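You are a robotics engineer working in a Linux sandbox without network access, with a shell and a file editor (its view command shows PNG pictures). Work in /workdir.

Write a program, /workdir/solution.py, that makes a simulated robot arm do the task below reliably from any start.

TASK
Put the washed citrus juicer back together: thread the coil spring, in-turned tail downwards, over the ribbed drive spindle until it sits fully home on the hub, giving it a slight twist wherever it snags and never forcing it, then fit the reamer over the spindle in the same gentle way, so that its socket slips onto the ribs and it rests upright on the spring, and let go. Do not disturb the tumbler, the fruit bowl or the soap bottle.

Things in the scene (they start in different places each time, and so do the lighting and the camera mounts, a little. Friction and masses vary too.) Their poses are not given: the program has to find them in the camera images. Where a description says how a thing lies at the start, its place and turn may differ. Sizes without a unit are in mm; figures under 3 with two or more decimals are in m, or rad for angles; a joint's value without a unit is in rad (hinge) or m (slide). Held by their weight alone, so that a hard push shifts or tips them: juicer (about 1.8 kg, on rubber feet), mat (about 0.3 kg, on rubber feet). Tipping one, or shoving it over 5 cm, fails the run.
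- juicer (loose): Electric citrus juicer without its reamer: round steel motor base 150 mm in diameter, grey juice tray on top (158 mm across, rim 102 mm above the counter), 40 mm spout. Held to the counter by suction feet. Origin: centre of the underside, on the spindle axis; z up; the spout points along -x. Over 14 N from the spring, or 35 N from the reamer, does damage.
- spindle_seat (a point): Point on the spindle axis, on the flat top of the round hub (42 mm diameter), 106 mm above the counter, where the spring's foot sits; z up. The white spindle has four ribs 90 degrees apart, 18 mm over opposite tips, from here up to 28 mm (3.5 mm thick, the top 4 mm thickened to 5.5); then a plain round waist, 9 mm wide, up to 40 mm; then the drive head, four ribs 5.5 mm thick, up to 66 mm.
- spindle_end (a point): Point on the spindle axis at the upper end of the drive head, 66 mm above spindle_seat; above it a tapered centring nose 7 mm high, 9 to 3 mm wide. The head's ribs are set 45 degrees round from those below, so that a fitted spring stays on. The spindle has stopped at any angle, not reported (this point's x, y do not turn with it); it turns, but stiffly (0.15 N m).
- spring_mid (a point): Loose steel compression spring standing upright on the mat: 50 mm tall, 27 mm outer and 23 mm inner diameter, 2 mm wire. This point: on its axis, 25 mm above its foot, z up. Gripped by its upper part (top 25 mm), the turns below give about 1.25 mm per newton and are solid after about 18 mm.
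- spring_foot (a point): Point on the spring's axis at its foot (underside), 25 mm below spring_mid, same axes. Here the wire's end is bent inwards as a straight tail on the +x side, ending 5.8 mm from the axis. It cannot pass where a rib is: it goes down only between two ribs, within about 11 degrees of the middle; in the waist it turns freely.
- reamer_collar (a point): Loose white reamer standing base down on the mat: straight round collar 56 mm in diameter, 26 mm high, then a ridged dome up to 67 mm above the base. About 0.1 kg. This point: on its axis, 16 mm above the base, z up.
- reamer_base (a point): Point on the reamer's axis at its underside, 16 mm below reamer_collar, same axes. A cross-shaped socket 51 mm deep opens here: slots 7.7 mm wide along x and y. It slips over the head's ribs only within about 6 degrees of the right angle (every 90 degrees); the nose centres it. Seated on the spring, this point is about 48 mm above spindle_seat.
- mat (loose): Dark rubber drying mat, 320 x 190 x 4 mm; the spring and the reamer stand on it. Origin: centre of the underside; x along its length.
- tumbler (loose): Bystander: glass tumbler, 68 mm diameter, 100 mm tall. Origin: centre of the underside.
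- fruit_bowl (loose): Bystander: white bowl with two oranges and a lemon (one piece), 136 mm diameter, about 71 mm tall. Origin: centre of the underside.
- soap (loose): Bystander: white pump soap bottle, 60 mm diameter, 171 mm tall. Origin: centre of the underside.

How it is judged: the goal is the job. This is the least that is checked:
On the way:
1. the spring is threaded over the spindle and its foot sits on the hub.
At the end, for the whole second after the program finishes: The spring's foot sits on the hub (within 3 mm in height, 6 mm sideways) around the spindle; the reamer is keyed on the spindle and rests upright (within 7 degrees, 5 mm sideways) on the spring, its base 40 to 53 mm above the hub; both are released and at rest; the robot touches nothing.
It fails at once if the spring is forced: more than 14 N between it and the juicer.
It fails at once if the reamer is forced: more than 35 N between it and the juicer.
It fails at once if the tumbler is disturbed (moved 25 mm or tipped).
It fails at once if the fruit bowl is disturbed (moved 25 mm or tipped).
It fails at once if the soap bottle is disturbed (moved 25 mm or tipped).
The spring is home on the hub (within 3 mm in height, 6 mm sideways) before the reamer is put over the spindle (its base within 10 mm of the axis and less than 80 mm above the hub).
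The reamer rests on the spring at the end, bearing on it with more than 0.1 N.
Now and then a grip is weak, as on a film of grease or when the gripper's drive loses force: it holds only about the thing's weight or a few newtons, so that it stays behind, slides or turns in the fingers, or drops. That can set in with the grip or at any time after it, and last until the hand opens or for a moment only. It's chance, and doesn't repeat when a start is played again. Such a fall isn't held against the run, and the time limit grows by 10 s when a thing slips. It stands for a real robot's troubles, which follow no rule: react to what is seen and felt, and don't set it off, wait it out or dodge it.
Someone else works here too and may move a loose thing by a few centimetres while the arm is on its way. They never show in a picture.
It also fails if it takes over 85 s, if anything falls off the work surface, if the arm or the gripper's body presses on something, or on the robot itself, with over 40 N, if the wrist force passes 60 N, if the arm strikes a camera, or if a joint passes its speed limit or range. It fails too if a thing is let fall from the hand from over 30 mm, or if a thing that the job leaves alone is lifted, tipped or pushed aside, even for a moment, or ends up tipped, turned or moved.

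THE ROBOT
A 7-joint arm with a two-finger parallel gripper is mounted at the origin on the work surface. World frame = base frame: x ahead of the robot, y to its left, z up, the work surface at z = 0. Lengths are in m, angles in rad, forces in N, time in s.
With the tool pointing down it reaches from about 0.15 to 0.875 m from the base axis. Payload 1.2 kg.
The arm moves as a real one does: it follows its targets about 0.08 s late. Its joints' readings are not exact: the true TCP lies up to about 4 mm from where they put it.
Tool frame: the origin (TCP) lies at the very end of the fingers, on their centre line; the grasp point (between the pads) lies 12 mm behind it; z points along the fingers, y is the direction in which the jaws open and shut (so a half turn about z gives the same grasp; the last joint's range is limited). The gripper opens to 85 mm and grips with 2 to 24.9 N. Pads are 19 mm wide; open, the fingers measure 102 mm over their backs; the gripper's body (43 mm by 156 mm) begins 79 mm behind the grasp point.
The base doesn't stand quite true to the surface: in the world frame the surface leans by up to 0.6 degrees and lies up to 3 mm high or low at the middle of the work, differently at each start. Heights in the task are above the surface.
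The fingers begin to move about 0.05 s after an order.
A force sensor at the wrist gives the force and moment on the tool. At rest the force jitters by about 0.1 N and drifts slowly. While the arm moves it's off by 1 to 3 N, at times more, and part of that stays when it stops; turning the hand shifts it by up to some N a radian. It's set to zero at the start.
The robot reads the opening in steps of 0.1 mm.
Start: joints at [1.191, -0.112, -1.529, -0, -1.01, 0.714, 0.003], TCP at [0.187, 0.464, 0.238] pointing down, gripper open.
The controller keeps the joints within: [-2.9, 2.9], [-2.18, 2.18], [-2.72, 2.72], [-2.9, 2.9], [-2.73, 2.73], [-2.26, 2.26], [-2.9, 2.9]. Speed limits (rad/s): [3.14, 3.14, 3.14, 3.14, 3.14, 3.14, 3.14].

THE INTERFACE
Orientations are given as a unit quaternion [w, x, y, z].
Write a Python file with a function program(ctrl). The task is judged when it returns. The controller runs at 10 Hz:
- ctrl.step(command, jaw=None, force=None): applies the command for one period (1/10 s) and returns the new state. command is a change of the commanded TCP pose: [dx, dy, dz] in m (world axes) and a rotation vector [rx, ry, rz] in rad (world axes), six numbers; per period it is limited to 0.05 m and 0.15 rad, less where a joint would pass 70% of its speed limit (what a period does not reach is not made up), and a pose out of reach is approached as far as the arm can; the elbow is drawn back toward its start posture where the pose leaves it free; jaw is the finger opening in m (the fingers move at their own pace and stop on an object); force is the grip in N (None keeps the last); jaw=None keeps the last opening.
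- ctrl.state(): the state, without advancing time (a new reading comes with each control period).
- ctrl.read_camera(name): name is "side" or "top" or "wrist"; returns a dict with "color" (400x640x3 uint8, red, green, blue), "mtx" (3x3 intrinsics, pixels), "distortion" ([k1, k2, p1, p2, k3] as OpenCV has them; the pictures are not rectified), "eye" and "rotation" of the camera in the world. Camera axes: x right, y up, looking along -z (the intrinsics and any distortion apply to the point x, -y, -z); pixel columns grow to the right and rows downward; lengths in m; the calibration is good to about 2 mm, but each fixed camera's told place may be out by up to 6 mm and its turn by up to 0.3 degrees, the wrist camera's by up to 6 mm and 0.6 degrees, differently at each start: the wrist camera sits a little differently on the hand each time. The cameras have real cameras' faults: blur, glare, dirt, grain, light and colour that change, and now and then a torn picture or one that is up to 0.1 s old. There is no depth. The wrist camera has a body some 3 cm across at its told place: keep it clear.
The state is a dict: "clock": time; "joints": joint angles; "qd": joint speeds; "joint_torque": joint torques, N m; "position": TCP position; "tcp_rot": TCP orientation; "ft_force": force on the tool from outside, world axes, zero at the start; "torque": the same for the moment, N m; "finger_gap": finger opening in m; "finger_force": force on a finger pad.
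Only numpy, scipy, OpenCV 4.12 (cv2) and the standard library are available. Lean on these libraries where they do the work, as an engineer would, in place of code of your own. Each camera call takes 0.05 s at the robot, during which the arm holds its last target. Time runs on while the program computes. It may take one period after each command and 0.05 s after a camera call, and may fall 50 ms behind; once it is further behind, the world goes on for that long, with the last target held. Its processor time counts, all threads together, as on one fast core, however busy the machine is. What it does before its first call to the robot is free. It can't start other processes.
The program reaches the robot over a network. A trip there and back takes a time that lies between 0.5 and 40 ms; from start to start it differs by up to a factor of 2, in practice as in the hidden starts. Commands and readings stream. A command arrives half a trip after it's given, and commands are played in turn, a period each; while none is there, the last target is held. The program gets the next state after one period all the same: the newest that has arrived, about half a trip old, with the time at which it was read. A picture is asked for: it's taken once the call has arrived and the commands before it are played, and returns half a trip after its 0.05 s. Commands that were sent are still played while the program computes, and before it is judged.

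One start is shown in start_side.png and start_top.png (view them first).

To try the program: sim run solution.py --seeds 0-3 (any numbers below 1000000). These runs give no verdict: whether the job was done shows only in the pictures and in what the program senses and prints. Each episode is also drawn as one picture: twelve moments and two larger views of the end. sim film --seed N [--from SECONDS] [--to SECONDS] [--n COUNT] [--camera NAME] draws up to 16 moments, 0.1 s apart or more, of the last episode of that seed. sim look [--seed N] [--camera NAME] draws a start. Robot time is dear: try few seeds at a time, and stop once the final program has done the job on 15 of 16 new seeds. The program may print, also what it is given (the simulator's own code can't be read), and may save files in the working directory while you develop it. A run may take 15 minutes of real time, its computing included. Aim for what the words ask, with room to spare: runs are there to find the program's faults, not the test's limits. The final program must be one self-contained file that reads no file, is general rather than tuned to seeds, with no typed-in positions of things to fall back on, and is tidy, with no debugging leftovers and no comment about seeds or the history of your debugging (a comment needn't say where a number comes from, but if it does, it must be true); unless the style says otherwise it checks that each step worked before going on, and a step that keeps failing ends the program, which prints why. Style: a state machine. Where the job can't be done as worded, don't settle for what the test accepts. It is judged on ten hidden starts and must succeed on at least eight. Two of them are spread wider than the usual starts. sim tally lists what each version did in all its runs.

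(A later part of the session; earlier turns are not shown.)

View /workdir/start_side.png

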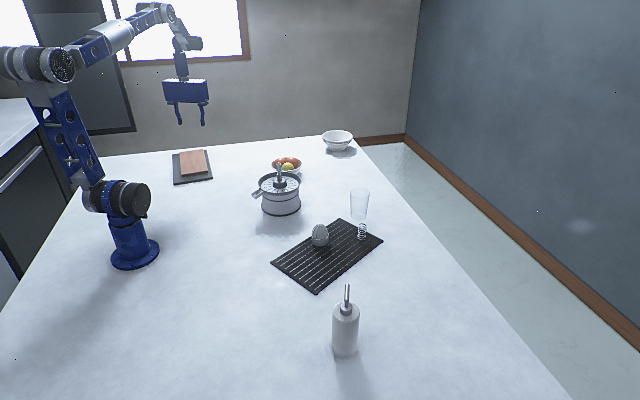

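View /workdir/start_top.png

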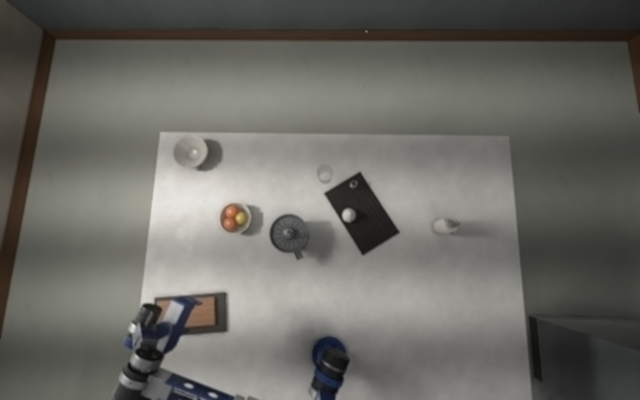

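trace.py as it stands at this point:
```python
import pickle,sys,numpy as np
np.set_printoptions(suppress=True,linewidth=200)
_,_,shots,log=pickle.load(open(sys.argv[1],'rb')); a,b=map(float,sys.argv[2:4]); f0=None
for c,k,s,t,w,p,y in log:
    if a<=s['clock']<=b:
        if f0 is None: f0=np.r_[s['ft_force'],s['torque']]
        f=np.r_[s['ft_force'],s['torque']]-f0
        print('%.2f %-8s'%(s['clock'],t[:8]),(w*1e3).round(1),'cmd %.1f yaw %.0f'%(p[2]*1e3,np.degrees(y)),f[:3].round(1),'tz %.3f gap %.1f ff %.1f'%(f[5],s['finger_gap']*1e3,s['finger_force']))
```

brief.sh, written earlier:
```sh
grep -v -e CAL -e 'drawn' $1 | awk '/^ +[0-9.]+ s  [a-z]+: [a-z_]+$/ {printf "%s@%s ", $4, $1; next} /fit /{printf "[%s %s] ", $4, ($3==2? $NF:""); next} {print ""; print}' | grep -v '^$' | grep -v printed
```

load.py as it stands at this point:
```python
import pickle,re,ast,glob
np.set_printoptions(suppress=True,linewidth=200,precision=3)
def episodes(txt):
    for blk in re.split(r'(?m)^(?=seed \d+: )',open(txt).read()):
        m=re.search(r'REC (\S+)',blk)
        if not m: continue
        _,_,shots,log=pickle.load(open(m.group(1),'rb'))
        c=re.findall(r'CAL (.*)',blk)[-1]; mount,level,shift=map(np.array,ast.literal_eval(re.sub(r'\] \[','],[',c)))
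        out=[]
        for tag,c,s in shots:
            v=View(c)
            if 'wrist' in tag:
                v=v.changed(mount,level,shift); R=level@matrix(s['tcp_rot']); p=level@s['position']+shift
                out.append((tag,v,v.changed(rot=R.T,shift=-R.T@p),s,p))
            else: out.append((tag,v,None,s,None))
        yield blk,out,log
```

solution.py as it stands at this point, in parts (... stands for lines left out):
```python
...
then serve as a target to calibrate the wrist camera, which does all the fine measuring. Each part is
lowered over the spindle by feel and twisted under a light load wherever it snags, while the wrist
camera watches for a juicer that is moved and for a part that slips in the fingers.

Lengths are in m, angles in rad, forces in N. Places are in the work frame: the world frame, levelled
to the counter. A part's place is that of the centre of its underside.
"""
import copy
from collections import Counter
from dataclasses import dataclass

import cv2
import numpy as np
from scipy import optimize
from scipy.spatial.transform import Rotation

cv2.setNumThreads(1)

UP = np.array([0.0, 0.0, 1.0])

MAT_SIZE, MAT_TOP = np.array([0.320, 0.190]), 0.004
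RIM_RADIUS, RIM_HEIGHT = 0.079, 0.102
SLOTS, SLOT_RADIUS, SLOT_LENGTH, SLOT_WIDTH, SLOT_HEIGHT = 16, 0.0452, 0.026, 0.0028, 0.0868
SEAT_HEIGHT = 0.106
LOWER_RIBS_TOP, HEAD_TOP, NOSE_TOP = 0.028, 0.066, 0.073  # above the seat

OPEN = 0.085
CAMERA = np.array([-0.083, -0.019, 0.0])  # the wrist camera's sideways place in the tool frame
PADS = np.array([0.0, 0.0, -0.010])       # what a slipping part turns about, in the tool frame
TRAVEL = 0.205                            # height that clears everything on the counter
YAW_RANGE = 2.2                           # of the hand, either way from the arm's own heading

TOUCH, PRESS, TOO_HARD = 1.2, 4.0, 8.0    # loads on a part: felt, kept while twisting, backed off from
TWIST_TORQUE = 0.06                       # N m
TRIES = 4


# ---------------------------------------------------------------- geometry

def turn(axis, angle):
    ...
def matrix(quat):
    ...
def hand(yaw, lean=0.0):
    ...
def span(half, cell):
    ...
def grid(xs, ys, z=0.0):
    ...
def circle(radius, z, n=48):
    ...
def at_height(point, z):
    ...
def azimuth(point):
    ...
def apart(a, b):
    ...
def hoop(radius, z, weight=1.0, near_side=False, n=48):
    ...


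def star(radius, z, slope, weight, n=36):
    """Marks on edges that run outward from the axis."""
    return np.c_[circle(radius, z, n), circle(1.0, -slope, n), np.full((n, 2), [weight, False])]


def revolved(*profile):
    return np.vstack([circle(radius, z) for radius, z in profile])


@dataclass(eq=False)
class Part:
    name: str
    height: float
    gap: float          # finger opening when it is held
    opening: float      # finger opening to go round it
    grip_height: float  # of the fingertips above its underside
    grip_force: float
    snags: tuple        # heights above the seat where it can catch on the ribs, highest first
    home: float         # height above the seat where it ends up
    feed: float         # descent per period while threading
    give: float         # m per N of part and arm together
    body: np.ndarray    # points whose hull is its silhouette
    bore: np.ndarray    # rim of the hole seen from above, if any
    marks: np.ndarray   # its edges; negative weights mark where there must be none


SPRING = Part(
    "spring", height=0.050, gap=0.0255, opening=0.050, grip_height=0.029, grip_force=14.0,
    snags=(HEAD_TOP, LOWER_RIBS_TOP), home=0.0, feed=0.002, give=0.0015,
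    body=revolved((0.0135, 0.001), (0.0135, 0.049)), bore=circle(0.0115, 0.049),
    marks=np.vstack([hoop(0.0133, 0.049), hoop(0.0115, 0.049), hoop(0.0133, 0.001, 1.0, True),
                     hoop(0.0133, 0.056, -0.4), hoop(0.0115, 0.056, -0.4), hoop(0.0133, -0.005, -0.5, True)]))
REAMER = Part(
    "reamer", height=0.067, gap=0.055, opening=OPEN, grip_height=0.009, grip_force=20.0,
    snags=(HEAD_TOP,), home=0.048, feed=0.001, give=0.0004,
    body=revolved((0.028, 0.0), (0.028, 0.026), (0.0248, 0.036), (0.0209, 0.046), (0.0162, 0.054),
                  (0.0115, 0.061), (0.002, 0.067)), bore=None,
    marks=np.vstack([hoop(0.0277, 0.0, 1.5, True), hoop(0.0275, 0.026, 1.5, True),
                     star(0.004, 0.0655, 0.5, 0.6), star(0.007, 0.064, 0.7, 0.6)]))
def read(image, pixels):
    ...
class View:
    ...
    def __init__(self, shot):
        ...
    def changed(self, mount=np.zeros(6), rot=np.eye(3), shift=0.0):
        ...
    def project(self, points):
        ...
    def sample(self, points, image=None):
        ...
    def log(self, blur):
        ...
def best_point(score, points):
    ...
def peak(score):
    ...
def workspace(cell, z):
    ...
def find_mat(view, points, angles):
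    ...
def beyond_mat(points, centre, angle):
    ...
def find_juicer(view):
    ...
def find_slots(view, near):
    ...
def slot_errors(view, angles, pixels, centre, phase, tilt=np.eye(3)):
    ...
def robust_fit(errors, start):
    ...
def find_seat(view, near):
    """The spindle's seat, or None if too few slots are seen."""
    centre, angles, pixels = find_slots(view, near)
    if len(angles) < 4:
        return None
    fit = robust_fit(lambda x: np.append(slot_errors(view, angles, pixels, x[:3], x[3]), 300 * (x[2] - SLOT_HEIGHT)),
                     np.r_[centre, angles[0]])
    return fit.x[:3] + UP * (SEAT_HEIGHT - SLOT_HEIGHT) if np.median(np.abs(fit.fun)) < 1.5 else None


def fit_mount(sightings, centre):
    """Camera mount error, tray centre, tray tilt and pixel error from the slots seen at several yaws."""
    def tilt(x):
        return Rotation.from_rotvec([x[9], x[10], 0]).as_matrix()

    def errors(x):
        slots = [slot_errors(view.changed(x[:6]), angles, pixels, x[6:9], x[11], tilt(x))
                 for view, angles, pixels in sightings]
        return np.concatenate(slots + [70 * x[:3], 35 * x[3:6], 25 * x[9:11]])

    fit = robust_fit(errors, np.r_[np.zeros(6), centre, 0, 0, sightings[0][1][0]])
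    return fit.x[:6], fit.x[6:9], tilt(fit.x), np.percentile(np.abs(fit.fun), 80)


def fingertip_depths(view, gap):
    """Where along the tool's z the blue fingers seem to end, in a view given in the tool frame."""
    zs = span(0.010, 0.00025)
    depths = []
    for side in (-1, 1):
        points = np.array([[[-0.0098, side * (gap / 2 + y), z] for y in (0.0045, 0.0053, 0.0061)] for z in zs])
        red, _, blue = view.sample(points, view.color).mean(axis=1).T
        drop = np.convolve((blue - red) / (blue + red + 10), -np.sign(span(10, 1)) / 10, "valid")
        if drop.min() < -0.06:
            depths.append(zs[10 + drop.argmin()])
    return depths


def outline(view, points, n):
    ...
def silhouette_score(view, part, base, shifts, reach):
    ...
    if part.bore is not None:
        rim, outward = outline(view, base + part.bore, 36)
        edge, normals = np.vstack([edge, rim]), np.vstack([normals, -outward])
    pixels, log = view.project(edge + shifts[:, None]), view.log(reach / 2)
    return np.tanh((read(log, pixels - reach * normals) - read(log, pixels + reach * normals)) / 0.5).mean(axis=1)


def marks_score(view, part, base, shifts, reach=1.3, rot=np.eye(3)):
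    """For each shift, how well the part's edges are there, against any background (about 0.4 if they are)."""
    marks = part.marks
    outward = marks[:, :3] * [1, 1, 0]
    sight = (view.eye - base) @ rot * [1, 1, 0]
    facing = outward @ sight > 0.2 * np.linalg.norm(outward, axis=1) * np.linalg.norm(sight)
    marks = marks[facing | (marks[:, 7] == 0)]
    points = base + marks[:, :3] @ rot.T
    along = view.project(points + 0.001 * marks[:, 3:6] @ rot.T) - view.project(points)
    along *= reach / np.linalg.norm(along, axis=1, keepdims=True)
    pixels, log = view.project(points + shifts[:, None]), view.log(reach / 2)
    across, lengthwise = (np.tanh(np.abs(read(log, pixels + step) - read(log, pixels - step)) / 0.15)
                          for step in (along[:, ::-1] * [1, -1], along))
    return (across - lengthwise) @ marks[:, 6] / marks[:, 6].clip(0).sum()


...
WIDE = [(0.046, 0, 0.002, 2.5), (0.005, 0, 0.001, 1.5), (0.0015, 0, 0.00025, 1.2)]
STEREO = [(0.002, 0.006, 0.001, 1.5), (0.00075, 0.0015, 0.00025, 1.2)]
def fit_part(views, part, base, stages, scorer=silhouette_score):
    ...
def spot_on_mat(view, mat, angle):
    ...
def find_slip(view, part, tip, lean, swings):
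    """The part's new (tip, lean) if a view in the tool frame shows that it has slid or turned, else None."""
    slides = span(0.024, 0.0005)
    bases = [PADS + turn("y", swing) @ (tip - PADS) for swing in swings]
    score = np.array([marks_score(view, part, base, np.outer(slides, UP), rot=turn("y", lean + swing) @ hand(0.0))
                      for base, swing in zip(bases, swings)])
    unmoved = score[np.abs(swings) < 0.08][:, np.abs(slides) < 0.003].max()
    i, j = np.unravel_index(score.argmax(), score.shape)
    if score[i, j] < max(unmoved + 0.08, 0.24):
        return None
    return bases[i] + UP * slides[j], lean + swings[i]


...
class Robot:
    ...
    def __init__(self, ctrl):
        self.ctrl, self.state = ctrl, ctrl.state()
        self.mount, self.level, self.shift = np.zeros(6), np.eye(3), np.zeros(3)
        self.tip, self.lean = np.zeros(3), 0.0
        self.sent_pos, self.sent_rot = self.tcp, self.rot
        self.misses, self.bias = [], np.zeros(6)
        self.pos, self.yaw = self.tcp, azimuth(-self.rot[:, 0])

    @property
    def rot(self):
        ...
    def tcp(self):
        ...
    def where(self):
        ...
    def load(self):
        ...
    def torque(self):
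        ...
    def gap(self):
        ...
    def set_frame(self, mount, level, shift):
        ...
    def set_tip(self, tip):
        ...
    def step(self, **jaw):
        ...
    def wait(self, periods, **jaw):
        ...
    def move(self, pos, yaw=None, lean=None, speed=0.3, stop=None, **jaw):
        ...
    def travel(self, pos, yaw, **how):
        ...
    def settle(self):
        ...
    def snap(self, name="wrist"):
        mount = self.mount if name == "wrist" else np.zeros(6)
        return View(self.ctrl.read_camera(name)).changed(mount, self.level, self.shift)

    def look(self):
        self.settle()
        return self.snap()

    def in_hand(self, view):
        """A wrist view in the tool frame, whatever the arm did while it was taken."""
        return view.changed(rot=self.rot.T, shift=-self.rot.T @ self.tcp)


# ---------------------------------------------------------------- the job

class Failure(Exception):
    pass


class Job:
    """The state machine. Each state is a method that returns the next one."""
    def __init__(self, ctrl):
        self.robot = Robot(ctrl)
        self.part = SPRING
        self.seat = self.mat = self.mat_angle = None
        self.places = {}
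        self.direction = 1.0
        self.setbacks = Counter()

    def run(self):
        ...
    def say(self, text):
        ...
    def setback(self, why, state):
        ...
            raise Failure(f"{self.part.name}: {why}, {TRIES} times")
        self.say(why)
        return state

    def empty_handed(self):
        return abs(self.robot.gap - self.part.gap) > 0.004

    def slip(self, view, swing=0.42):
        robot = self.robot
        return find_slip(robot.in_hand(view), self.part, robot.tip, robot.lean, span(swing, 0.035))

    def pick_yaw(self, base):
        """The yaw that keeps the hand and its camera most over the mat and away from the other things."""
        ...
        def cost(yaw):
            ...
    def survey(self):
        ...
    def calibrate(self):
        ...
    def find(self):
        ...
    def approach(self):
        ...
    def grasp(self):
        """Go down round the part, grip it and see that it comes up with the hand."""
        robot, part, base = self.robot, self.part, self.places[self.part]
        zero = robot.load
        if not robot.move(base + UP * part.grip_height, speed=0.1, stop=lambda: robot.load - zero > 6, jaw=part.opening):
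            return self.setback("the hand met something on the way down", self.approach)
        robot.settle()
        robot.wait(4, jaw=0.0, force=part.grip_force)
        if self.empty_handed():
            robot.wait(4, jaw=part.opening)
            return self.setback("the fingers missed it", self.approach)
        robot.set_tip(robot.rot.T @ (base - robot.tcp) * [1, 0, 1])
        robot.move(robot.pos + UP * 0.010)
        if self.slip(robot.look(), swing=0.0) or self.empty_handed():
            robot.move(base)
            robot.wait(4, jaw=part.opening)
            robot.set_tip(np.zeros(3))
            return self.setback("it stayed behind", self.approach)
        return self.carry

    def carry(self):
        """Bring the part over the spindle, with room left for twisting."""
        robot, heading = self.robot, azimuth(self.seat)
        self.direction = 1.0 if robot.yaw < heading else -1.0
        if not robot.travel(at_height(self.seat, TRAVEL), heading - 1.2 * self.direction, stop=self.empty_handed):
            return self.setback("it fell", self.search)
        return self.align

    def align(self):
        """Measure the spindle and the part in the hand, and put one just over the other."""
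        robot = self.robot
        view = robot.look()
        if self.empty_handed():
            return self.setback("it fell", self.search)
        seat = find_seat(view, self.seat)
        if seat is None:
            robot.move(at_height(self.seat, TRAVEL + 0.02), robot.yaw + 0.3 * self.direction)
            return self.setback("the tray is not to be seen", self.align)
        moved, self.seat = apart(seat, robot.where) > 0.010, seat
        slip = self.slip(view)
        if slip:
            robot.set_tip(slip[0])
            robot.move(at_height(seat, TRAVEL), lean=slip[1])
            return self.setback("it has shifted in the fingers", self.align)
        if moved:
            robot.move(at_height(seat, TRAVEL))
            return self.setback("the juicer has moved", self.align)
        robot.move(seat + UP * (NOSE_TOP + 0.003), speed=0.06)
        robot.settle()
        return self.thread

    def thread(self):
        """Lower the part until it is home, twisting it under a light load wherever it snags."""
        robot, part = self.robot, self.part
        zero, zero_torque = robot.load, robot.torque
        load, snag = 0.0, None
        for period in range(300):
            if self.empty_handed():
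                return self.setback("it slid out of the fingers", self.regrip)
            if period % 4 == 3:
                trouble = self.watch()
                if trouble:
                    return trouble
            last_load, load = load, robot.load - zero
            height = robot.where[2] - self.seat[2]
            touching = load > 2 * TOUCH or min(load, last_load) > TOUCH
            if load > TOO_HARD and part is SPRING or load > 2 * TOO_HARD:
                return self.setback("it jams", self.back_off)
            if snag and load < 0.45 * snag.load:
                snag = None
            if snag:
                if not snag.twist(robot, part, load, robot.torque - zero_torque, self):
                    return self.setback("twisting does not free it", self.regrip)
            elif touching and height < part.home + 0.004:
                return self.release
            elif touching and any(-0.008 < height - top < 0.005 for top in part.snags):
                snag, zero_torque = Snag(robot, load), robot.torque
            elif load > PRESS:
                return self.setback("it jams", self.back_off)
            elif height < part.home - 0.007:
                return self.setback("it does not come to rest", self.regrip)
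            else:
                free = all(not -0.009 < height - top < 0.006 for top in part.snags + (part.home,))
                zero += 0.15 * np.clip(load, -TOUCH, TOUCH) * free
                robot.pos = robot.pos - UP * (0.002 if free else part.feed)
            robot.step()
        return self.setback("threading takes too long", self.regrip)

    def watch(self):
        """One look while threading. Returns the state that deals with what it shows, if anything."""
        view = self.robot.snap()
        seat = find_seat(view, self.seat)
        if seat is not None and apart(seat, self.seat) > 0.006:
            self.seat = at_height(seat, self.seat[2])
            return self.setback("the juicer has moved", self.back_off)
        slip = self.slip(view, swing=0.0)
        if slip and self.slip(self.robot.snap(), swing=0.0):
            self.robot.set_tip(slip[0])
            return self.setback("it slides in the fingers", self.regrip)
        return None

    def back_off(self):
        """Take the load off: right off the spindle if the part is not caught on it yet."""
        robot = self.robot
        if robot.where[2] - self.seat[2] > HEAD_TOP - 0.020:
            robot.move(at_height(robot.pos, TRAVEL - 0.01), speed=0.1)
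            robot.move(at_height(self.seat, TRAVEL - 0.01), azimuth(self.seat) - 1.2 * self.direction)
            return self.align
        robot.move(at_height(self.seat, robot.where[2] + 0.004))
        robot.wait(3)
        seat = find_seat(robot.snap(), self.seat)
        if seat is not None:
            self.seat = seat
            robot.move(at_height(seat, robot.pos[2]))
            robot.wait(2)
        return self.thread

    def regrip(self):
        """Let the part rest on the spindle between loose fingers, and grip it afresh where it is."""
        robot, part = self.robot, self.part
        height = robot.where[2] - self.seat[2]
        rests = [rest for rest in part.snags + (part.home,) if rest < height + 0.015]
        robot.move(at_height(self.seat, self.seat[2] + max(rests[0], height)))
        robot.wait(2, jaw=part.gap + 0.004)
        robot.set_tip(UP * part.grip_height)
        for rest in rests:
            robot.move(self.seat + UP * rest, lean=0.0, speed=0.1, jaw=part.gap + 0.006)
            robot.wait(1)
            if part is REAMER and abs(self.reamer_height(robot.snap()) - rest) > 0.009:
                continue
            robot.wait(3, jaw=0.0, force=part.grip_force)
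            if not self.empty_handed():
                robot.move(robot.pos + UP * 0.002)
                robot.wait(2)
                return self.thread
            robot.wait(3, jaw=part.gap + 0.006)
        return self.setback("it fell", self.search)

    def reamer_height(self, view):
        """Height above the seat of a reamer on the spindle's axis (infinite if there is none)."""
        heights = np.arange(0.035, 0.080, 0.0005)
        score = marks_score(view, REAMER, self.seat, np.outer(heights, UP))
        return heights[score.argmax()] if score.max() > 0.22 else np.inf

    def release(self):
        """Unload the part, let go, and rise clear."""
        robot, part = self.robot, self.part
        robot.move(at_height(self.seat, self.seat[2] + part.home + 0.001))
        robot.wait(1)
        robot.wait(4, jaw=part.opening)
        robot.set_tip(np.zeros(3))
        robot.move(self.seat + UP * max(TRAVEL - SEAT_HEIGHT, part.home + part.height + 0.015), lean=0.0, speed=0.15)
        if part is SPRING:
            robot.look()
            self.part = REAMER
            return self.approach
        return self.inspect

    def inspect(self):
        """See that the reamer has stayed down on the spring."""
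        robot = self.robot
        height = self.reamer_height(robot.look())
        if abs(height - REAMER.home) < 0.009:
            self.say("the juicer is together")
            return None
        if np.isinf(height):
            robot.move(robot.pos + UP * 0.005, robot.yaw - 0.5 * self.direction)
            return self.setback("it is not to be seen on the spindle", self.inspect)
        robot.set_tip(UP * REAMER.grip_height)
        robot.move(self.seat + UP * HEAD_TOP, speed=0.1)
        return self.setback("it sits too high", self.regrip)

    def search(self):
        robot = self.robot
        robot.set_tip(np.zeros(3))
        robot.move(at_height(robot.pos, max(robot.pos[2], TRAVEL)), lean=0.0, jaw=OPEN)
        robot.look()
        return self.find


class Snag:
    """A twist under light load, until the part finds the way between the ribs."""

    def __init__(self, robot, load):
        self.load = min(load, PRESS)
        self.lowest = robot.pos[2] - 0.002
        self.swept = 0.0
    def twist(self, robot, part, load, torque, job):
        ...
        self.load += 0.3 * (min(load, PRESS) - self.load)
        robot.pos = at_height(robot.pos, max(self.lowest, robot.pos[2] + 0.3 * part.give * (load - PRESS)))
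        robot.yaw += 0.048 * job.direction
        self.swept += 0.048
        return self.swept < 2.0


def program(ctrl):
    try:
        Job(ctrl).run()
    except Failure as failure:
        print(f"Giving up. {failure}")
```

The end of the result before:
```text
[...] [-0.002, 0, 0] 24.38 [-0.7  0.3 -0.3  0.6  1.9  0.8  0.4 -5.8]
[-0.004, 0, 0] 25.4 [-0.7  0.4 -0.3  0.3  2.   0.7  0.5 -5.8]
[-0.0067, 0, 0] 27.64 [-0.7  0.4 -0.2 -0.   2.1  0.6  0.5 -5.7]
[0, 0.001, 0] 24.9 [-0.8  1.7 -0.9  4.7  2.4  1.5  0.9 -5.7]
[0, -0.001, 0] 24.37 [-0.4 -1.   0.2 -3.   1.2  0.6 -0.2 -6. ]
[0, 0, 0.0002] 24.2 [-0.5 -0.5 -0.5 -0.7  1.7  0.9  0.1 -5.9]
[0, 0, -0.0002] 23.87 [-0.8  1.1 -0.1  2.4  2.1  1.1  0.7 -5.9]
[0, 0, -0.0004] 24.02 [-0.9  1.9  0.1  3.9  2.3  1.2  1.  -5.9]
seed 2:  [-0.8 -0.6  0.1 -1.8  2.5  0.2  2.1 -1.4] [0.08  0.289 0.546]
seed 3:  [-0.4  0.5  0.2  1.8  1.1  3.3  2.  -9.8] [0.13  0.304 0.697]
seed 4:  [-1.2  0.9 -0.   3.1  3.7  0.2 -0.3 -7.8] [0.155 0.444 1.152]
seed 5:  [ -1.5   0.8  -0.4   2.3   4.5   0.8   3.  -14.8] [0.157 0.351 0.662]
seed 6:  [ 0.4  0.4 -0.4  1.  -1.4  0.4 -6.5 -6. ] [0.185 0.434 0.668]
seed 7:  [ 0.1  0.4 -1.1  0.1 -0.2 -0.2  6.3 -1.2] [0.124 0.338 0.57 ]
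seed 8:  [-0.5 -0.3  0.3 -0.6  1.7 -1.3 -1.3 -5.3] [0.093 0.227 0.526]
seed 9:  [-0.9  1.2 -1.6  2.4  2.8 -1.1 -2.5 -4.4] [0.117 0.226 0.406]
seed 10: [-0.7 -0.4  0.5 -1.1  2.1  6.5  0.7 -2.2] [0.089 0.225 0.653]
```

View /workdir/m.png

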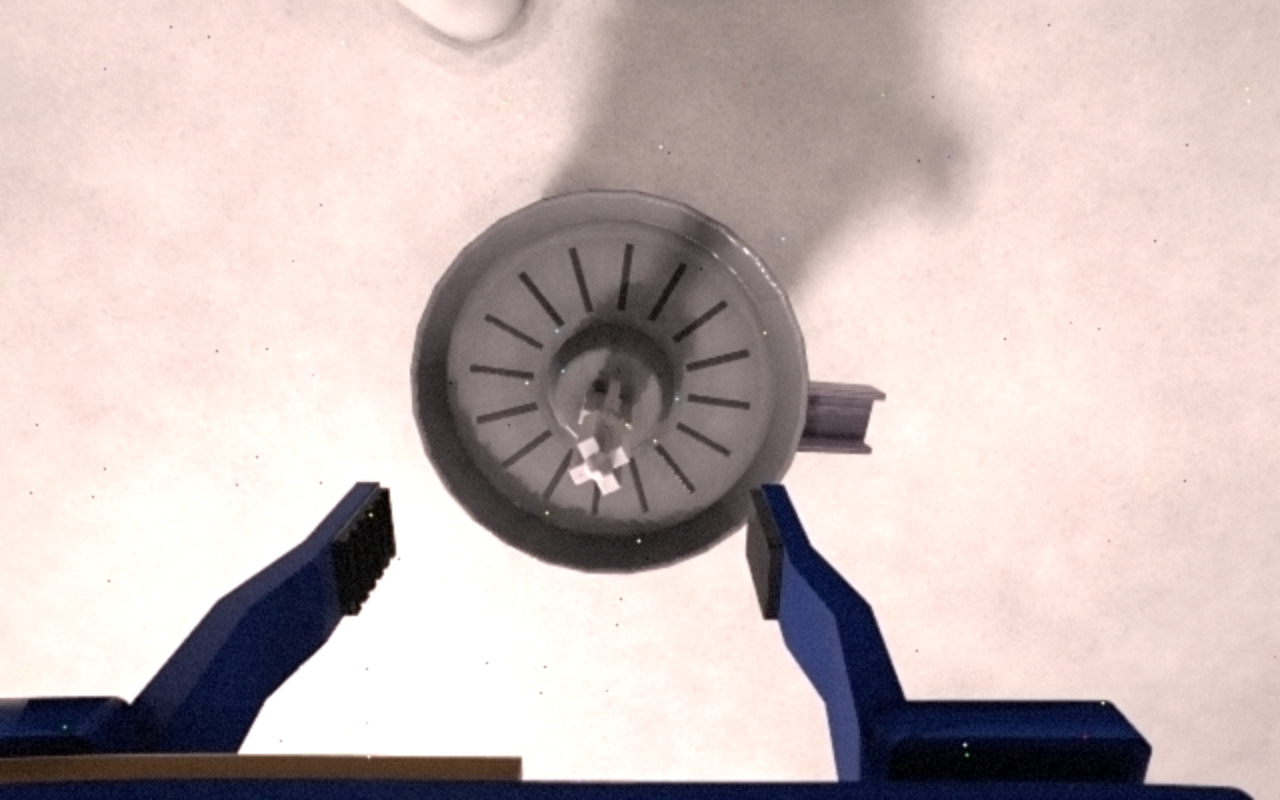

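```bash
cd /workdir; cat > t7.py <<'E'
exec(open('solution.py').read()); exec(open('load.py').read())
EP=pickle.load(open('ep.pkl','rb')); RAW=[]
blks=[b for f in('out_a.txt','out_b.txt') for b in re.split(r'(?m)^(?=seed \d+: )',open(f).read()) if 'REC' in b]
for (name,seat,sight),b in zip(EP,blks):
    shots=pickle.load(open(re.search(r'REC (\S+)',b).group(1),'rb'))[2]
    W=[s for s in shots if 'wrist' in s[0]][:3]
    RAW.append((name,seat,[(View(w[1]),*s[1:]) for w,s in zip(W,sight)],W))
def run(name,seat,sight,W,R,H):
    global SLOT_RADIUS
    SLOT_RADIUS=R
    def err(x):
        out=[];T=Rotation.from_rotvec([x[9],x[10],0]).as_matrix()
        for v,an,px,h in sight:
            w=v.changed(x[:6])
            out+= [slot_errors(w,an,px,x[6:9],x[11],T), 2*(w.project(x[6:9]+T[:,2]*H)-h)]
        return np.concatenate(out+[70*x[:3],35*x[3:6],25*x[9:11]])
    return robust_fit(err,np.r_[np.zeros(6),at_height(seat,SLOT_HEIGHT),0,0,sight[0][1][0]])
a=np.linspace(0,2*np.pi,120)
for R in (.0446,.0448,.045,.0452):
  for H in (.082,.083,.084,.085):
    F=[run(*e,R,H) for e in RAW]; rim=[];tips=[]
    for f,e in zip(F,RAW):
        x=f.x;T=Rotation.from_rotvec([x[9],x[10],0]).as_matrix(); V=[s[0].changed(x[:6]) for s in e[2]]
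        rs=np.arange(.077,.081,.0001); z=H-.07
        sc=[sum(np.tanh((v.sample((x[6:9]+circle(r+.0006,z,120)@T.T)[None],v.log(.5))-v.sample((x[6:9]+circle(r-.0006,z,120)@T.T)[None],v.log(.5)))/.5).mean() for v in V) for r in rs]
        rim.append(rs[np.argmax(sc)])
        tips.append(np.median([d for v,w in zip(V,e[3]) for d in fingertip_depths(v.changed(rot=matrix(w[2]['tcp_rot']).T,shift=-matrix(w[2]['tcp_rot']).T@w[2]['position']),w[2]['finger_gap'])]))
    print(R,H,sum(f.cost for f in F).round(2),(np.mean([f.x for f in F],0)*1e3)[[0,1,2,3,4,5,8,9,10]].round(1),'rim',np.median(rim).round(4),'tips',np.mean(tips).round(4))
E
python3 t7.py
```

```text
0.0446 0.082 24.96 [-0.6 -0.9  1.  -4.3 -0.2  0.3 87.5 -2.4  4.5] rim 0.078 tips -0.0017
0.0446 0.083 24.1 [-0.9  0.3  0.4 -0.5  0.6  0.4 87.9 -1.8  4.7] rim 0.0778 tips -0.0033
0.0446 0.084 24.65 [-1.1  1.7 -0.3  3.4  1.2  0.6 88.5 -1.3  4.9] rim 0.0776 tips -0.0047
0.0446 0.085 26.57 [-1.4  2.9 -0.5  7.2  1.9  0.3 88.5 -0.7  5.1] rim 0.0774 tips nan
0.0448 0.082 25.21 [-0.5 -1.8  0.9 -5.9 -0.3 -0.  86.3 -2.7  4.5] rim 0.0783 tips -0.0004
0.0448 0.083 24.08 [-0.7 -0.5  0.2 -2.1  0.3  0.4 86.8 -2.1  4.7] rim 0.0781 tips -0.0022
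0.0448 0.084 24.33 [-1.   0.9 -0.5  1.8  0.9  0.6 87.3 -1.5  4.8] rim 0.0779 tips -0.0038
0.0448 0.085 25.91 [-1.1  2.3 -1.2  5.7  1.4  1.3 87.9 -1.   5. ] rim 0.0777 tips nan
0.045 0.082 25.68 [-0.4 -2.6  0.7 -7.5 -0.6 -0.1 85.2 -2.9  4.5] rim 0.0787 tips 0.0008
0.045 0.083 24.27 [-0.6 -1.3  0.1 -3.6  0.1  0.1 85.7 -2.4  4.7] rim 0.0785 tips -0.0011
0.045 0.084 24.22 [-0.8  0.1 -0.6  0.2  0.7  0.6 86.2 -1.8  4.8] rim 0.0783 tips -0.0028
0.045 0.085 25.52 [-1.   1.5 -1.3  4.1  1.2  1.1 86.7 -1.3  5. ] rim 0.0781 tips -0.0042
0.0452 0.082 26.34 [-0.2 -3.4  0.5 -9.1 -0.8 -0.2 84.  -3.2  4.5] rim 0.079 tips 0.0019
0.0452 0.083 24.66 [-0.4 -2.1 -0.1 -5.2 -0.1  0.  84.5 -2.7  4.7] rim 0.0788 tips 0.0001
0.0452 0.084 24.33 [-0.7 -0.7 -0.8 -1.3  0.5  0.5 85.  -2.1  4.8] rim 0.0786 tips -0.0017
0.0452 0.085 25.33 [-0.9  0.7 -1.5  2.5  1.   1.  85.6 -1.6  5. ] rim 0.0784 tips -0.0034
numpy/_core/fromnumeric.py:3860: RuntimeWarning: Mean of empty slice.
  return _methods._mean(a, axis=axis, dtype=dtype,
numpy/_core/_methods.py:144: RuntimeWarning: invalid value encountered in scalar divide
  ret = ret.dtype.type(ret / rcount)
```

```bash
cd /workdir; python3 trace.py d/r_1799215976_19064.pkl 31 44 | awk '{print $1,$(NF-2),$NF}' | uniq -f1 | tr '\n' ';'; python3 - <<'E'
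s=open('solution.py').read()
def rep(a,b,n=1):
    global s
    assert s.count(a)>=1,a
    s=s.replace(a,b)
def between(a,b,new):
    global s
    i=s.index(a); j=s.index(b,i); s=s[:i]+new+s[j:]
rep("16, 0.0452, 0.026, 0.0028, 0.0868","16, 0.045, 0.026, 0.0028, 0.0885")
rep("[[[-0.0098, side","[[[-0.009, side")
rep("TOUCH, PRESS, TOO_HARD = 1.2, 4.0, 8.0    # loads on a part: felt, kept while twisting, backed off from","TOUCH, PRESS = 1.2, 3.5                   # loads on a part: just felt, and kept up while twisting")
rep("    give: float ","    twist: float        # turn per period at a snag\n    limit: float        # load to back off from\n    give: float ")
rep("feed=0.002, give","feed=0.002, twist=0.05, limit=7.0, give")
rep("feed=0.001, give","feed=0.001, twist=0.036, limit=15.0, give")
rep('''def revolved(''','''def rib_ends():
    """Marks round the tops of the drive head's four ribs."""
    rib = [[0.009, y, 0, 0, 1, 0] for y in span(0.002, 0.001)]
    rib += [[x, y, 0, 1, 0, 0] for x in (0.005, 0.006, 0.007, 0.008) for y in (-0.00275, 0.00275)]
    ribs = np.vstack([np.reshape(rib, (-1, 3)) @ turn("z", k * np.pi / 2) for k in range(4)]).reshape(-1, 6)
    return np.c_[ribs, np.full((len(ribs), 2), [1.0, False])]


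def revolved(''')
rep("300 * (x[2] - SLOT_HEIGHT)","800 * (x[2] - SLOT_HEIGHT)")
between("def fit_mount(","def fingertip_depths",'''def find_head(views, near):
    """Score and pixel of the middle of the drive head's top in each view."""
    marks = rib_ends()
    shifts = grid(span(0.0035, 0.0005), span(0.0035, 0.0005)).reshape(-1, 3)
    rot = max((turn("z", angle) for angle in np.radians(np.arange(0, 90, 5))),
              key=lambda rot: sum(marks_score(view, marks, near, shifts, 1.0, rot).max() for view in views))
    shifts = grid(span(0.0035, 0.00015), span(0.0035, 0.00015)).reshape(-1, 3)
    scores = [marks_score(view, marks, near, shifts, 1.0, rot) for view in views]
    return [(score.max(), view.project(near + shifts[score.argmax()])) for view, score in zip(views, scores)]


def fit_mount(sightings, centre):
    """Camera mount error, tray centre, tray tilt and pixel error from (view, angles, pixels) of the slots.

    The slots give a first fit. The drive head, sought where that fit puts it, then pins down the tilt.
    """
    def tilt(x):
        return Rotation.from_rotvec([x[9], x[10], 0]).as_matrix()

    def head(x):
        return x[6:9] + tilt(x)[:, 2] * (SEAT_HEIGHT + HEAD_TOP - SLOT_HEIGHT)

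    def errors(x, heads):
        found = [70 * x[:3], 35 * x[3:6], 25 * x[9:11]]
        for (view, angles, pixels), (score, pixel) in zip(sightings, heads):
            view = view.changed(x[:6])
            found.append(slot_errors(view, angles, pixels, x[6:9], x[11], tilt(x)))
            if score > 0.3:
                found.append(2.5 * (view.project(head(x)) - pixel))
        return np.concatenate(found)

    start = np.r_[np.zeros(6), centre, 0, 0, sightings[0][1][0]]
    first = robust_fit(lambda x: errors(x, [(0, None)] * len(sightings)), start).x
    heads = find_head([view.changed(first[:6]) for view, _, _ in sightings], head(first))
    fit = robust_fit(lambda x: errors(x, heads), first)
    return fit.x[:6], fit.x[6:9], tilt(fit.x), np.percentile(np.abs(fit.fun), 80)


''')
rep('''def marks_score(view, part, base, shifts, reach=1.3, rot=np.eye(3)):
    """For each shift, how well the part's edges are there, against any background (about 0.4 if they are)."""
    marks = part.marks
''','''def marks_score(view, marks, base, shifts, reach=1.3, rot=np.eye(3)):
    """For each shift, how well the marked edges show, against any background (about 0.4 if they do)."""
''')
rep("marks_score(view, part, base, np.outer","marks_score(view, part.marks, base, np.outer")
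rep("marks_score(view, REAMER, self.seat","marks_score(view, REAMER.marks, self.seat")
between("    def in_hand(self, view):","# ---------------------------------------------------------------- the job",'''    def in_hand(self, view):
        """A wrist view in the tool frame."""
        view = copy.copy(view)
        view.eye, view.rot = self.camera
        return view.changed(self.mount)


''')
rep('''        self.pos, self.yaw = self.tcp, azimuth(-self.rot[:, 0])
''','''        self.pos, self.yaw = self.tcp, azimuth(-self.rot[:, 0])
        told = self.snap().changed(rot=self.rot.T, shift=-self.rot.T @ self.tcp)
        self.camera = told.eye, told.rot
''')
rep("        self.direction = 1.0\n        self.setbacks","        self.direction, self.slid = 1.0, False\n        self.setbacks")
rep("self.seat + UP * (NOSE_TOP + 0.003)","XX") if False else None
rep("seat + UP * (NOSE_TOP + 0.003)","seat + UP * (NOSE_TOP + 0.005)")
between("    def thread(self):","    def regrip(self):",'''    def thread(self):
        """Lower the part until it snags or is home."""
        robot, part = self.robot, self.part
        load = 0.0
        for period in itertools.count(1):
            trouble = self.watch(period)
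            if trouble:
                return trouble
            last_load, load, height = load, robot.load - self.zero, self.height()
            touching = load > 2 * TOUCH or min(load, last_load) > TOUCH
            if touching and height < part.home + 0.006:
                return self.release
            if touching and self.at_snag():
                return self.twist
            if load > PRESS + TOUCH:
                return self.setback("it jams", self.back_off)
            if height < part.home - 0.009:
                return self.setback("it does not come to rest", self.regrip)
            clear = not self.at_snag() and height > part.home + 0.007
            if clear:
                self.zero += 0.15 * np.clip(load, -TOUCH, TOUCH)
            robot.pos = robot.pos - UP * (0.002 if clear else part.feed)
            self.hold_axis()

    def twist(self):
        """Turn the snagged part under a light load until the load falls away.

        A part that slides in the fingers takes no load worth the name. It is turned through a whole
        rib spacing while the hand creeps down, and then stops turning by itself where it has dropped in.
        """
        robot, part = self.robot, self.part
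        zero_torque, level = robot.torque, min(robot.load - self.zero, PRESS)
        lowest = robot.pos[2] - (0.008 if self.slid else 0.002)
        for period in range(1, round(1.85 / part.twist)):
            trouble = self.watch(period)
            if trouble and trouble != self.twist:
                return trouble
            load, torque = robot.load - self.zero, robot.torque - zero_torque
            if level > TOUCH and load < 0.45 * level:
                return self.thread
            if torque * self.direction < -TWIST_TORQUE:
                robot.move(robot.pos, robot.yaw - 0.08 * self.direction)
                return self.setback("it turns against a rib", self.thread)
            if (robot.yaw - azimuth(self.seat)) * self.direction > YAW_RANGE:
                self.direction *= -1
                return self.twist
            level += 0.3 * (min(load, PRESS) - level)
            rise = max(0.3 * part.give * (load - PRESS), -0.0002)
            robot.pos = at_height(robot.pos, max(lowest, robot.pos[2] + rise))
            robot.yaw += part.twist * self.direction
            self.hold_axis()
        self.direction *= -1
        if level < TOUCH:
            return self.setback("it takes no load", self.thread)
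        if part is REAMER and not self.setbacks[part, "twisting does not free it"]:
            return self.setback("twisting does not free it", self.centre)
        return self.setback("twisting does not free it", self.regrip)

    def centre(self):
        """Circle the reamer round the spindle's nose: the middle of its play is the true axis."""
        robot = self.robot
        self.unload(0.0)
        middle, path = at_height(self.seat, robot.pos[2]), []
        for offset in np.vstack([circle(0.0045, 0.0, 16)] * 2)[:20]:
            robot.pos = middle + offset
            robot.step()
            path.append(robot.where)
        self.seat = at_height(np.mean(path[-16:], axis=0), self.seat[2])
        robot.move(at_height(self.seat, robot.pos[2]), speed=0.02)
        return self.thread

    def back_off(self):
        """Take the load off, and leave the spindle altogether if the part is not caught on it yet."""
        robot = self.robot
        if self.height() > HEAD_TOP - 0.020:
            robot.move(at_height(robot.pos, TRAVEL - 0.01), speed=0.1)
            robot.move(at_height(self.seat, TRAVEL - 0.01), azimuth(self.seat) - 1.2 * self.direction)
            return self.align
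        robot.move(at_height(self.seat, robot.where[2] + 0.004))
        robot.wait(3)
        seat = find_seat(robot.snap(), self.seat)
        if seat is not None:
            self.seat = seat
            robot.move(at_height(seat, robot.pos[2]))
            robot.wait(2)
        return self.thread

    def put_back(self):
        """Stand the part on the mat again, to pick it up afresh."""
        robot, base = self.robot, self.places[self.part]
        if not robot.travel(at_height(base, TRAVEL), self.pick_yaw(base), stop=self.empty_handed):
            return self.setback("it fell", self.search)
        robot.move(base + UP * 0.012, speed=0.2)
        robot.settle()
        zero = robot.load
        robot.move(base - UP * 0.006, speed=0.02, stop=lambda: robot.load - zero > 2 * TOUCH)
        self.let_go()
        return self.approach

''')
between("    def regrip(self):","    def reamer_height",'''    def regrip(self):
        """Let the part rest on the spindle between loose fingers, and grip it afresh where it lies."""
        robot, part = self.robot, self.part
        if self.height() > HEAD_TOP - 0.010 and not self.empty_handed():
            return self.put_back  # on top of the head it would topple
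        self.unload(TOUCH)
        robot.wait(3, jaw=part.gap + 0.008)
        robot.set_tip(UP * part.grip_height)
        for rest in part.snags[1:] + (part.home,):
            robot.move(self.seat + UP * (rest + 0.002), lean=0.0, speed=0.1)
            robot.wait(1)
            robot.wait(3, jaw=0.0, force=part.grip_force)
            if not self.empty_handed():
                robot.move(robot.pos + UP * 0.004)
                robot.wait(3)
                self.zero, self.slid = robot.load, False
                return self.thread
            robot.wait(3, jaw=part.gap + 0.008)
        return self.setback("it fell", self.search)

''')
between("    def reamer_height","    def release(self)","")
between("    def release(self):","    def inspect(self):",'''    def release(self):
        """Unload the part, let go, and rise clear."""
        robot, part = self.robot, self.part
        trouble = self.watch(0)
        if trouble:
            return trouble
        self.unload(TOUCH)
        self.let_go()
        robot.move(at_height(self.seat, max(TRAVEL, self.seat[2] + part.home + part.height + 0.015)), lean=0.0, speed=0.15)
        if part is REAMER:
            return self.inspect
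        self.part = REAMER
        return self.approach

''')
between("    def inspect(self):","    def search(self):",'''    def inspect(self):
        """See that the reamer has stayed down on the spring."""
        robot = self.robot
        view = robot.look()
        seat = find_seat(view, self.seat)
        self.seat = self.seat if seat is None else seat
        heights = np.arange(0.035, 0.080, 0.0005)
        score = marks_score(view, REAMER.marks, self.seat, np.outer(heights, UP))
        if score.max() < 0.2 or abs(heights[score.argmax()] - REAMER.home) > 0.008:
            robot.move(robot.pos + UP * 0.005, robot.yaw - 0.5 * self.direction)
            return self.setback("it is not to be seen in its place", self.inspect)
        self.say("the juicer is together")
        return None

''')
between("class Snag:","def program(","")
rep("import copy\n","import copy\nimport itertools\n")
rep('''        robot.settle()
        return self.thread
''','''        robot.settle()
        self.zero = robot.load
        return self.thread
''')
rep("self.direction, self.slid = 1.0, False","self.direction, self.zero, self.slid = 1.0, 0.0, False")
rep('''            robot.wait(4, jaw=part.opening)
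            robot.set_tip(np.zeros(3))
            return self.setback("it stayed behind", self.approach)
''','''            self.let_go()
            return self.setback("it stayed behind", self.approach)
''')
rep('''    def slip(self, view''','''    def height(self):
        """Of the held part above the seat."""
        return self.robot.where[2] - self.seat[2]

    def at_snag(self):
        return any(-0.008 < self.height() - top < 0.007 for top in self.part.snags)

    def hold_axis(self):
        """One period, working against the side forces that push the soft arm off the spindle's axis."""
        robot = self.robot
        lead = robot.pos - self.seat + 0.35 * (self.seat - robot.where)
        robot.pos = at_height(self.seat + np.clip(lead, -0.002, 0.002), robot.pos[2])
        robot.step()

    def unload(self, load):
        """Rise a little, until no more than about `load` is left."""
        robot = self.robot
        for _ in range(5):
            if robot.load - self.zero < load + 1.0:
                break
            robot.pos = robot.pos + UP * 0.0012
            self.hold_axis()

    def let_go(self):
        self.robot.wait(4, jaw=self.part.opening)
        self.robot.set_tip(np.zeros(3))
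        self.slid = False

    def watch(self, period):
        """Checks while the part is on the spindle. Returns the state that deals with a trouble, if any."""
        robot, part = self.robot, self.part
        if self.empty_handed():
            return self.setback("it slid out of the fingers", self.regrip)
        if robot.load - self.zero > part.limit:
            return self.setback("it jams", self.back_off)
        if self.slid and self.height() < HEAD_TOP - 0.012:
            return self.regrip
        if period % 4:
            return None
        view = robot.snap()
        seat = find_seat(view, self.seat)
        if seat is not None and apart(seat, self.seat) > 0.006:
            self.seat = at_height(seat, self.seat[2])
            return self.setback("the juicer has moved", self.back_off)
        slip = self.slip(view, swing=0.0) and self.slip(robot.snap(), swing=0.0)
        if not slip:
            return None
        self.say("it slides in the fingers")
        robot.set_tip(slip[0])
        self.slid = True
        if robot.tip[2] < part.grip_height - 0.018:
            return self.setback("it has slid too far", self.regrip)
        return self.twist if self.at_snag() and self.height() > HEAD_TOP - 0.012 else None

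    def slip(self, view''')
open('solution.py','w').write(s)
E
cat > fault.py <<'E'

# test rig: deliberate drops
import os
_mode = int(open('mode.txt').read())
_done = set()
def FAULT(rec, k):
    j = NOW['job']; t = rec.last['clock']
    if NOW['text'] == 'carry' and t - NOW['t'] > (0.55, 1.7, 2.1, 2.7)[_seedish(j) % 4] and j.part not in _done:
        _done.add(j.part); print('      DROP', j.robot.where); NOW['drop'] = t
    if t - NOW.get('drop', -9) < 0.15: return dict(jaw=j.part.gap + 0.006)
    if t - NOW.get('drop', -9) < 0.35: return dict(jaw=0.0)
    return k
def _seedish(j): return int(j.places[REAMER][0] * 1000) // 10
def search(self):
    r = self.robot; r.set_tip(np.zeros(3)); r.move(at_height(r.pos, 0.25), jaw=OPEN); r.wait(5); r.look(); r.snap('top')
    if self.part is REAMER: return None
    self.part = REAMER; return self.approach
Job.search = search
E
echo 0 > mode.txt; cat solution.py rec.py > dev.py; sim run dev.py --seeds 9,11,12,13 > out_c.txt; bash brief.sh out_c.txt
```

```text
31.00 84.7 0.0;32.77 83.1 0.0;32.87 72.6 0.0;32.97 59.9 0.0;33.07 56.2 20.0;34.43 54.5 18.6;34.53 54.5 18.5;43.98 56.0 0.0;seed 9: stopped at 0.06 s: the program stopped with an error, or used up its computing time (0.06 s)
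  peaks (forces smoothed over 0.04 s; joint_speed as a share of its limit): {'wrist_N': 0.08, 'joint_speed': 0.0}
    Traceback (most recent call last):
      File "/workdir/dev.py", line 953, in program
        try: _program(r)
             ~~~~~~~~^^^
      File "/workdir/dev.py", line 918, in program
        Job(ctrl).run()
        ~~~^^^^^^
      File "/workdir/dev.py", line 539, in __init__
        self.robot = Robot(ctrl)
                     ~~~~~^^^^^^
      File "/workdir/dev.py", line 434, in __init__
        told = self.snap().changed(rot=self.rot.T, shift=-self.rot.T @ self.tcp)
               ~~~~~~~~~^^
      File "/workdir/dev.py", line 516, in snap
        return View(self.ctrl.read_camera(name)).changed(mount, self.level, self.shift)
                    ~~~~~~~~~~~~~~~~~~~~~^^^^^^
      File "/workdir/dev.py", line 951, in read_camera
        c=ctrl.read_camera(n); s.shots.append(('%d %s %.1f %s'%(len(s.shots),n,s.last['clock'],NOW['text']),c,s.last)); return c
                                                                                               ~~~^^^^^^^^
    KeyError: 'text'
    REC d/r_1799216422_4623.pkl
seed 11: stopped at 0.06 s: the program stopped with an error, or used up its computing time (0.06 s)
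  peaks (forces smoothed over 0.04 s; joint_speed as a share of its limit): {'wrist_N': 0.01, 'joint_speed': 0.0}
    Traceback (most recent call last):
      File "/workdir/dev.py", line 953, in program
        try: _program(r)
             ~~~~~~~~^^^
      File "/workdir/dev.py", line 918, in program
        Job(ctrl).run()
        ~~~^^^^^^
      File "/workdir/dev.py", line 539, in __init__
        self.robot = Robot(ctrl)
                     ~~~~~^^^^^^
      File "/workdir/dev.py", line 434, in __init__
        told = self.snap().changed(rot=self.rot.T, shift=-self.rot.T @ self.tcp)
               ~~~~~~~~~^^
      File "/workdir/dev.py", line 516, in snap
        return View(self.ctrl.read_camera(name)).changed(mount, self.level, self.shift)
                    ~~~~~~~~~~~~~~~~~~~~~^^^^^^
      File "/workdir/dev.py", line 951, in read_camera
        c=ctrl.read_camera(n); s.shots.append(('%d %s %.1f %s'%(len(s.shots),n,s.last['clock'],NOW['text']),c,s.last)); return c
                                                                                               ~~~^^^^^^^^
    KeyError: 'text'
    REC d/r_1799216422_4625.pkl
seed 12: stopped at 0.07 s: the program stopped with an error, or used up its computing time (0.07 s)
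  peaks (forces smoothed over 0.04 s; joint_speed as a share of its limit): {'wrist_N': 0.08, 'joint_speed': 0.01}
    Traceback (most recent call last):
      File "/workdir/dev.py", line 953, in program
        try: _program(r)
             ~~~~~~~~^^^
      File "/workdir/dev.py", line 918, in program
        Job(ctrl).run()
        ~~~^^^^^^
      File "/workdir/dev.py", line 539, in __init__
        self.robot = Robot(ctrl)
                     ~~~~~^^^^^^
      File "/workdir/dev.py", line 434, in __init__
        told = self.snap().changed(rot=self.rot.T, shift=-self.rot.T @ self.tcp)
               ~~~~~~~~~^^
      File "/workdir/dev.py", line 516, in snap
        return View(self.ctrl.read_camera(name)).changed(mount, self.level, self.shift)
                    ~~~~~~~~~~~~~~~~~~~~~^^^^^^
      File "/workdir/dev.py", line 951, in read_camera
        c=ctrl.read_camera(n); s.shots.append(('%d %s %.1f %s'%(len(s.shots),n,s.last['clock'],NOW['text']),c,s.last)); return c
                                                                                               ~~~^^^^^^^^
    KeyError: 'text'
    REC d/r_1799216422_4624.pkl
seed 13: stopped at 0.06 s: the program stopped with an error, or used up its computing time (0.06 s)
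  peaks (forces smoothed over 0.04 s; joint_speed as a share of its limit): {'wrist_N': 0.06, 'joint_speed': 0.0}
    Traceback (most recent call last):
      File "/workdir/dev.py", line 953, in program
        try: _program(r)
             ~~~~~~~~^^^
      File "/workdir/dev.py", line 918, in program
        Job(ctrl).run()
        ~~~^^^^^^
      File "/workdir/dev.py", line 539, in __init__
        self.robot = Robot(ctrl)
                     ~~~~~^^^^^^
      File "/workdir/dev.py", line 434, in __init__
        told = self.snap().changed(rot=self.rot.T, shift=-self.rot.T @ self.tcp)
               ~~~~~~~~~^^
      File "/workdir/dev.py", line 516, in snap
        return View(self.ctrl.read_camera(name)).changed(mount, self.level, self.shift)
                    ~~~~~~~~~~~~~~~~~~~~~^^^^^^
      File "/workdir/dev.py", line 951, in read_camera
        c=ctrl.read_camera(n); s.shots.append(('%d %s %.1f %s'%(len(s.shots),n,s.last['clock'],NOW['text']),c,s.last)); return c
                                                                                               ~~~^^^^^^^^
    KeyError: 'text'
    REC d/r_1799216422_4622.pkl
4 run
```

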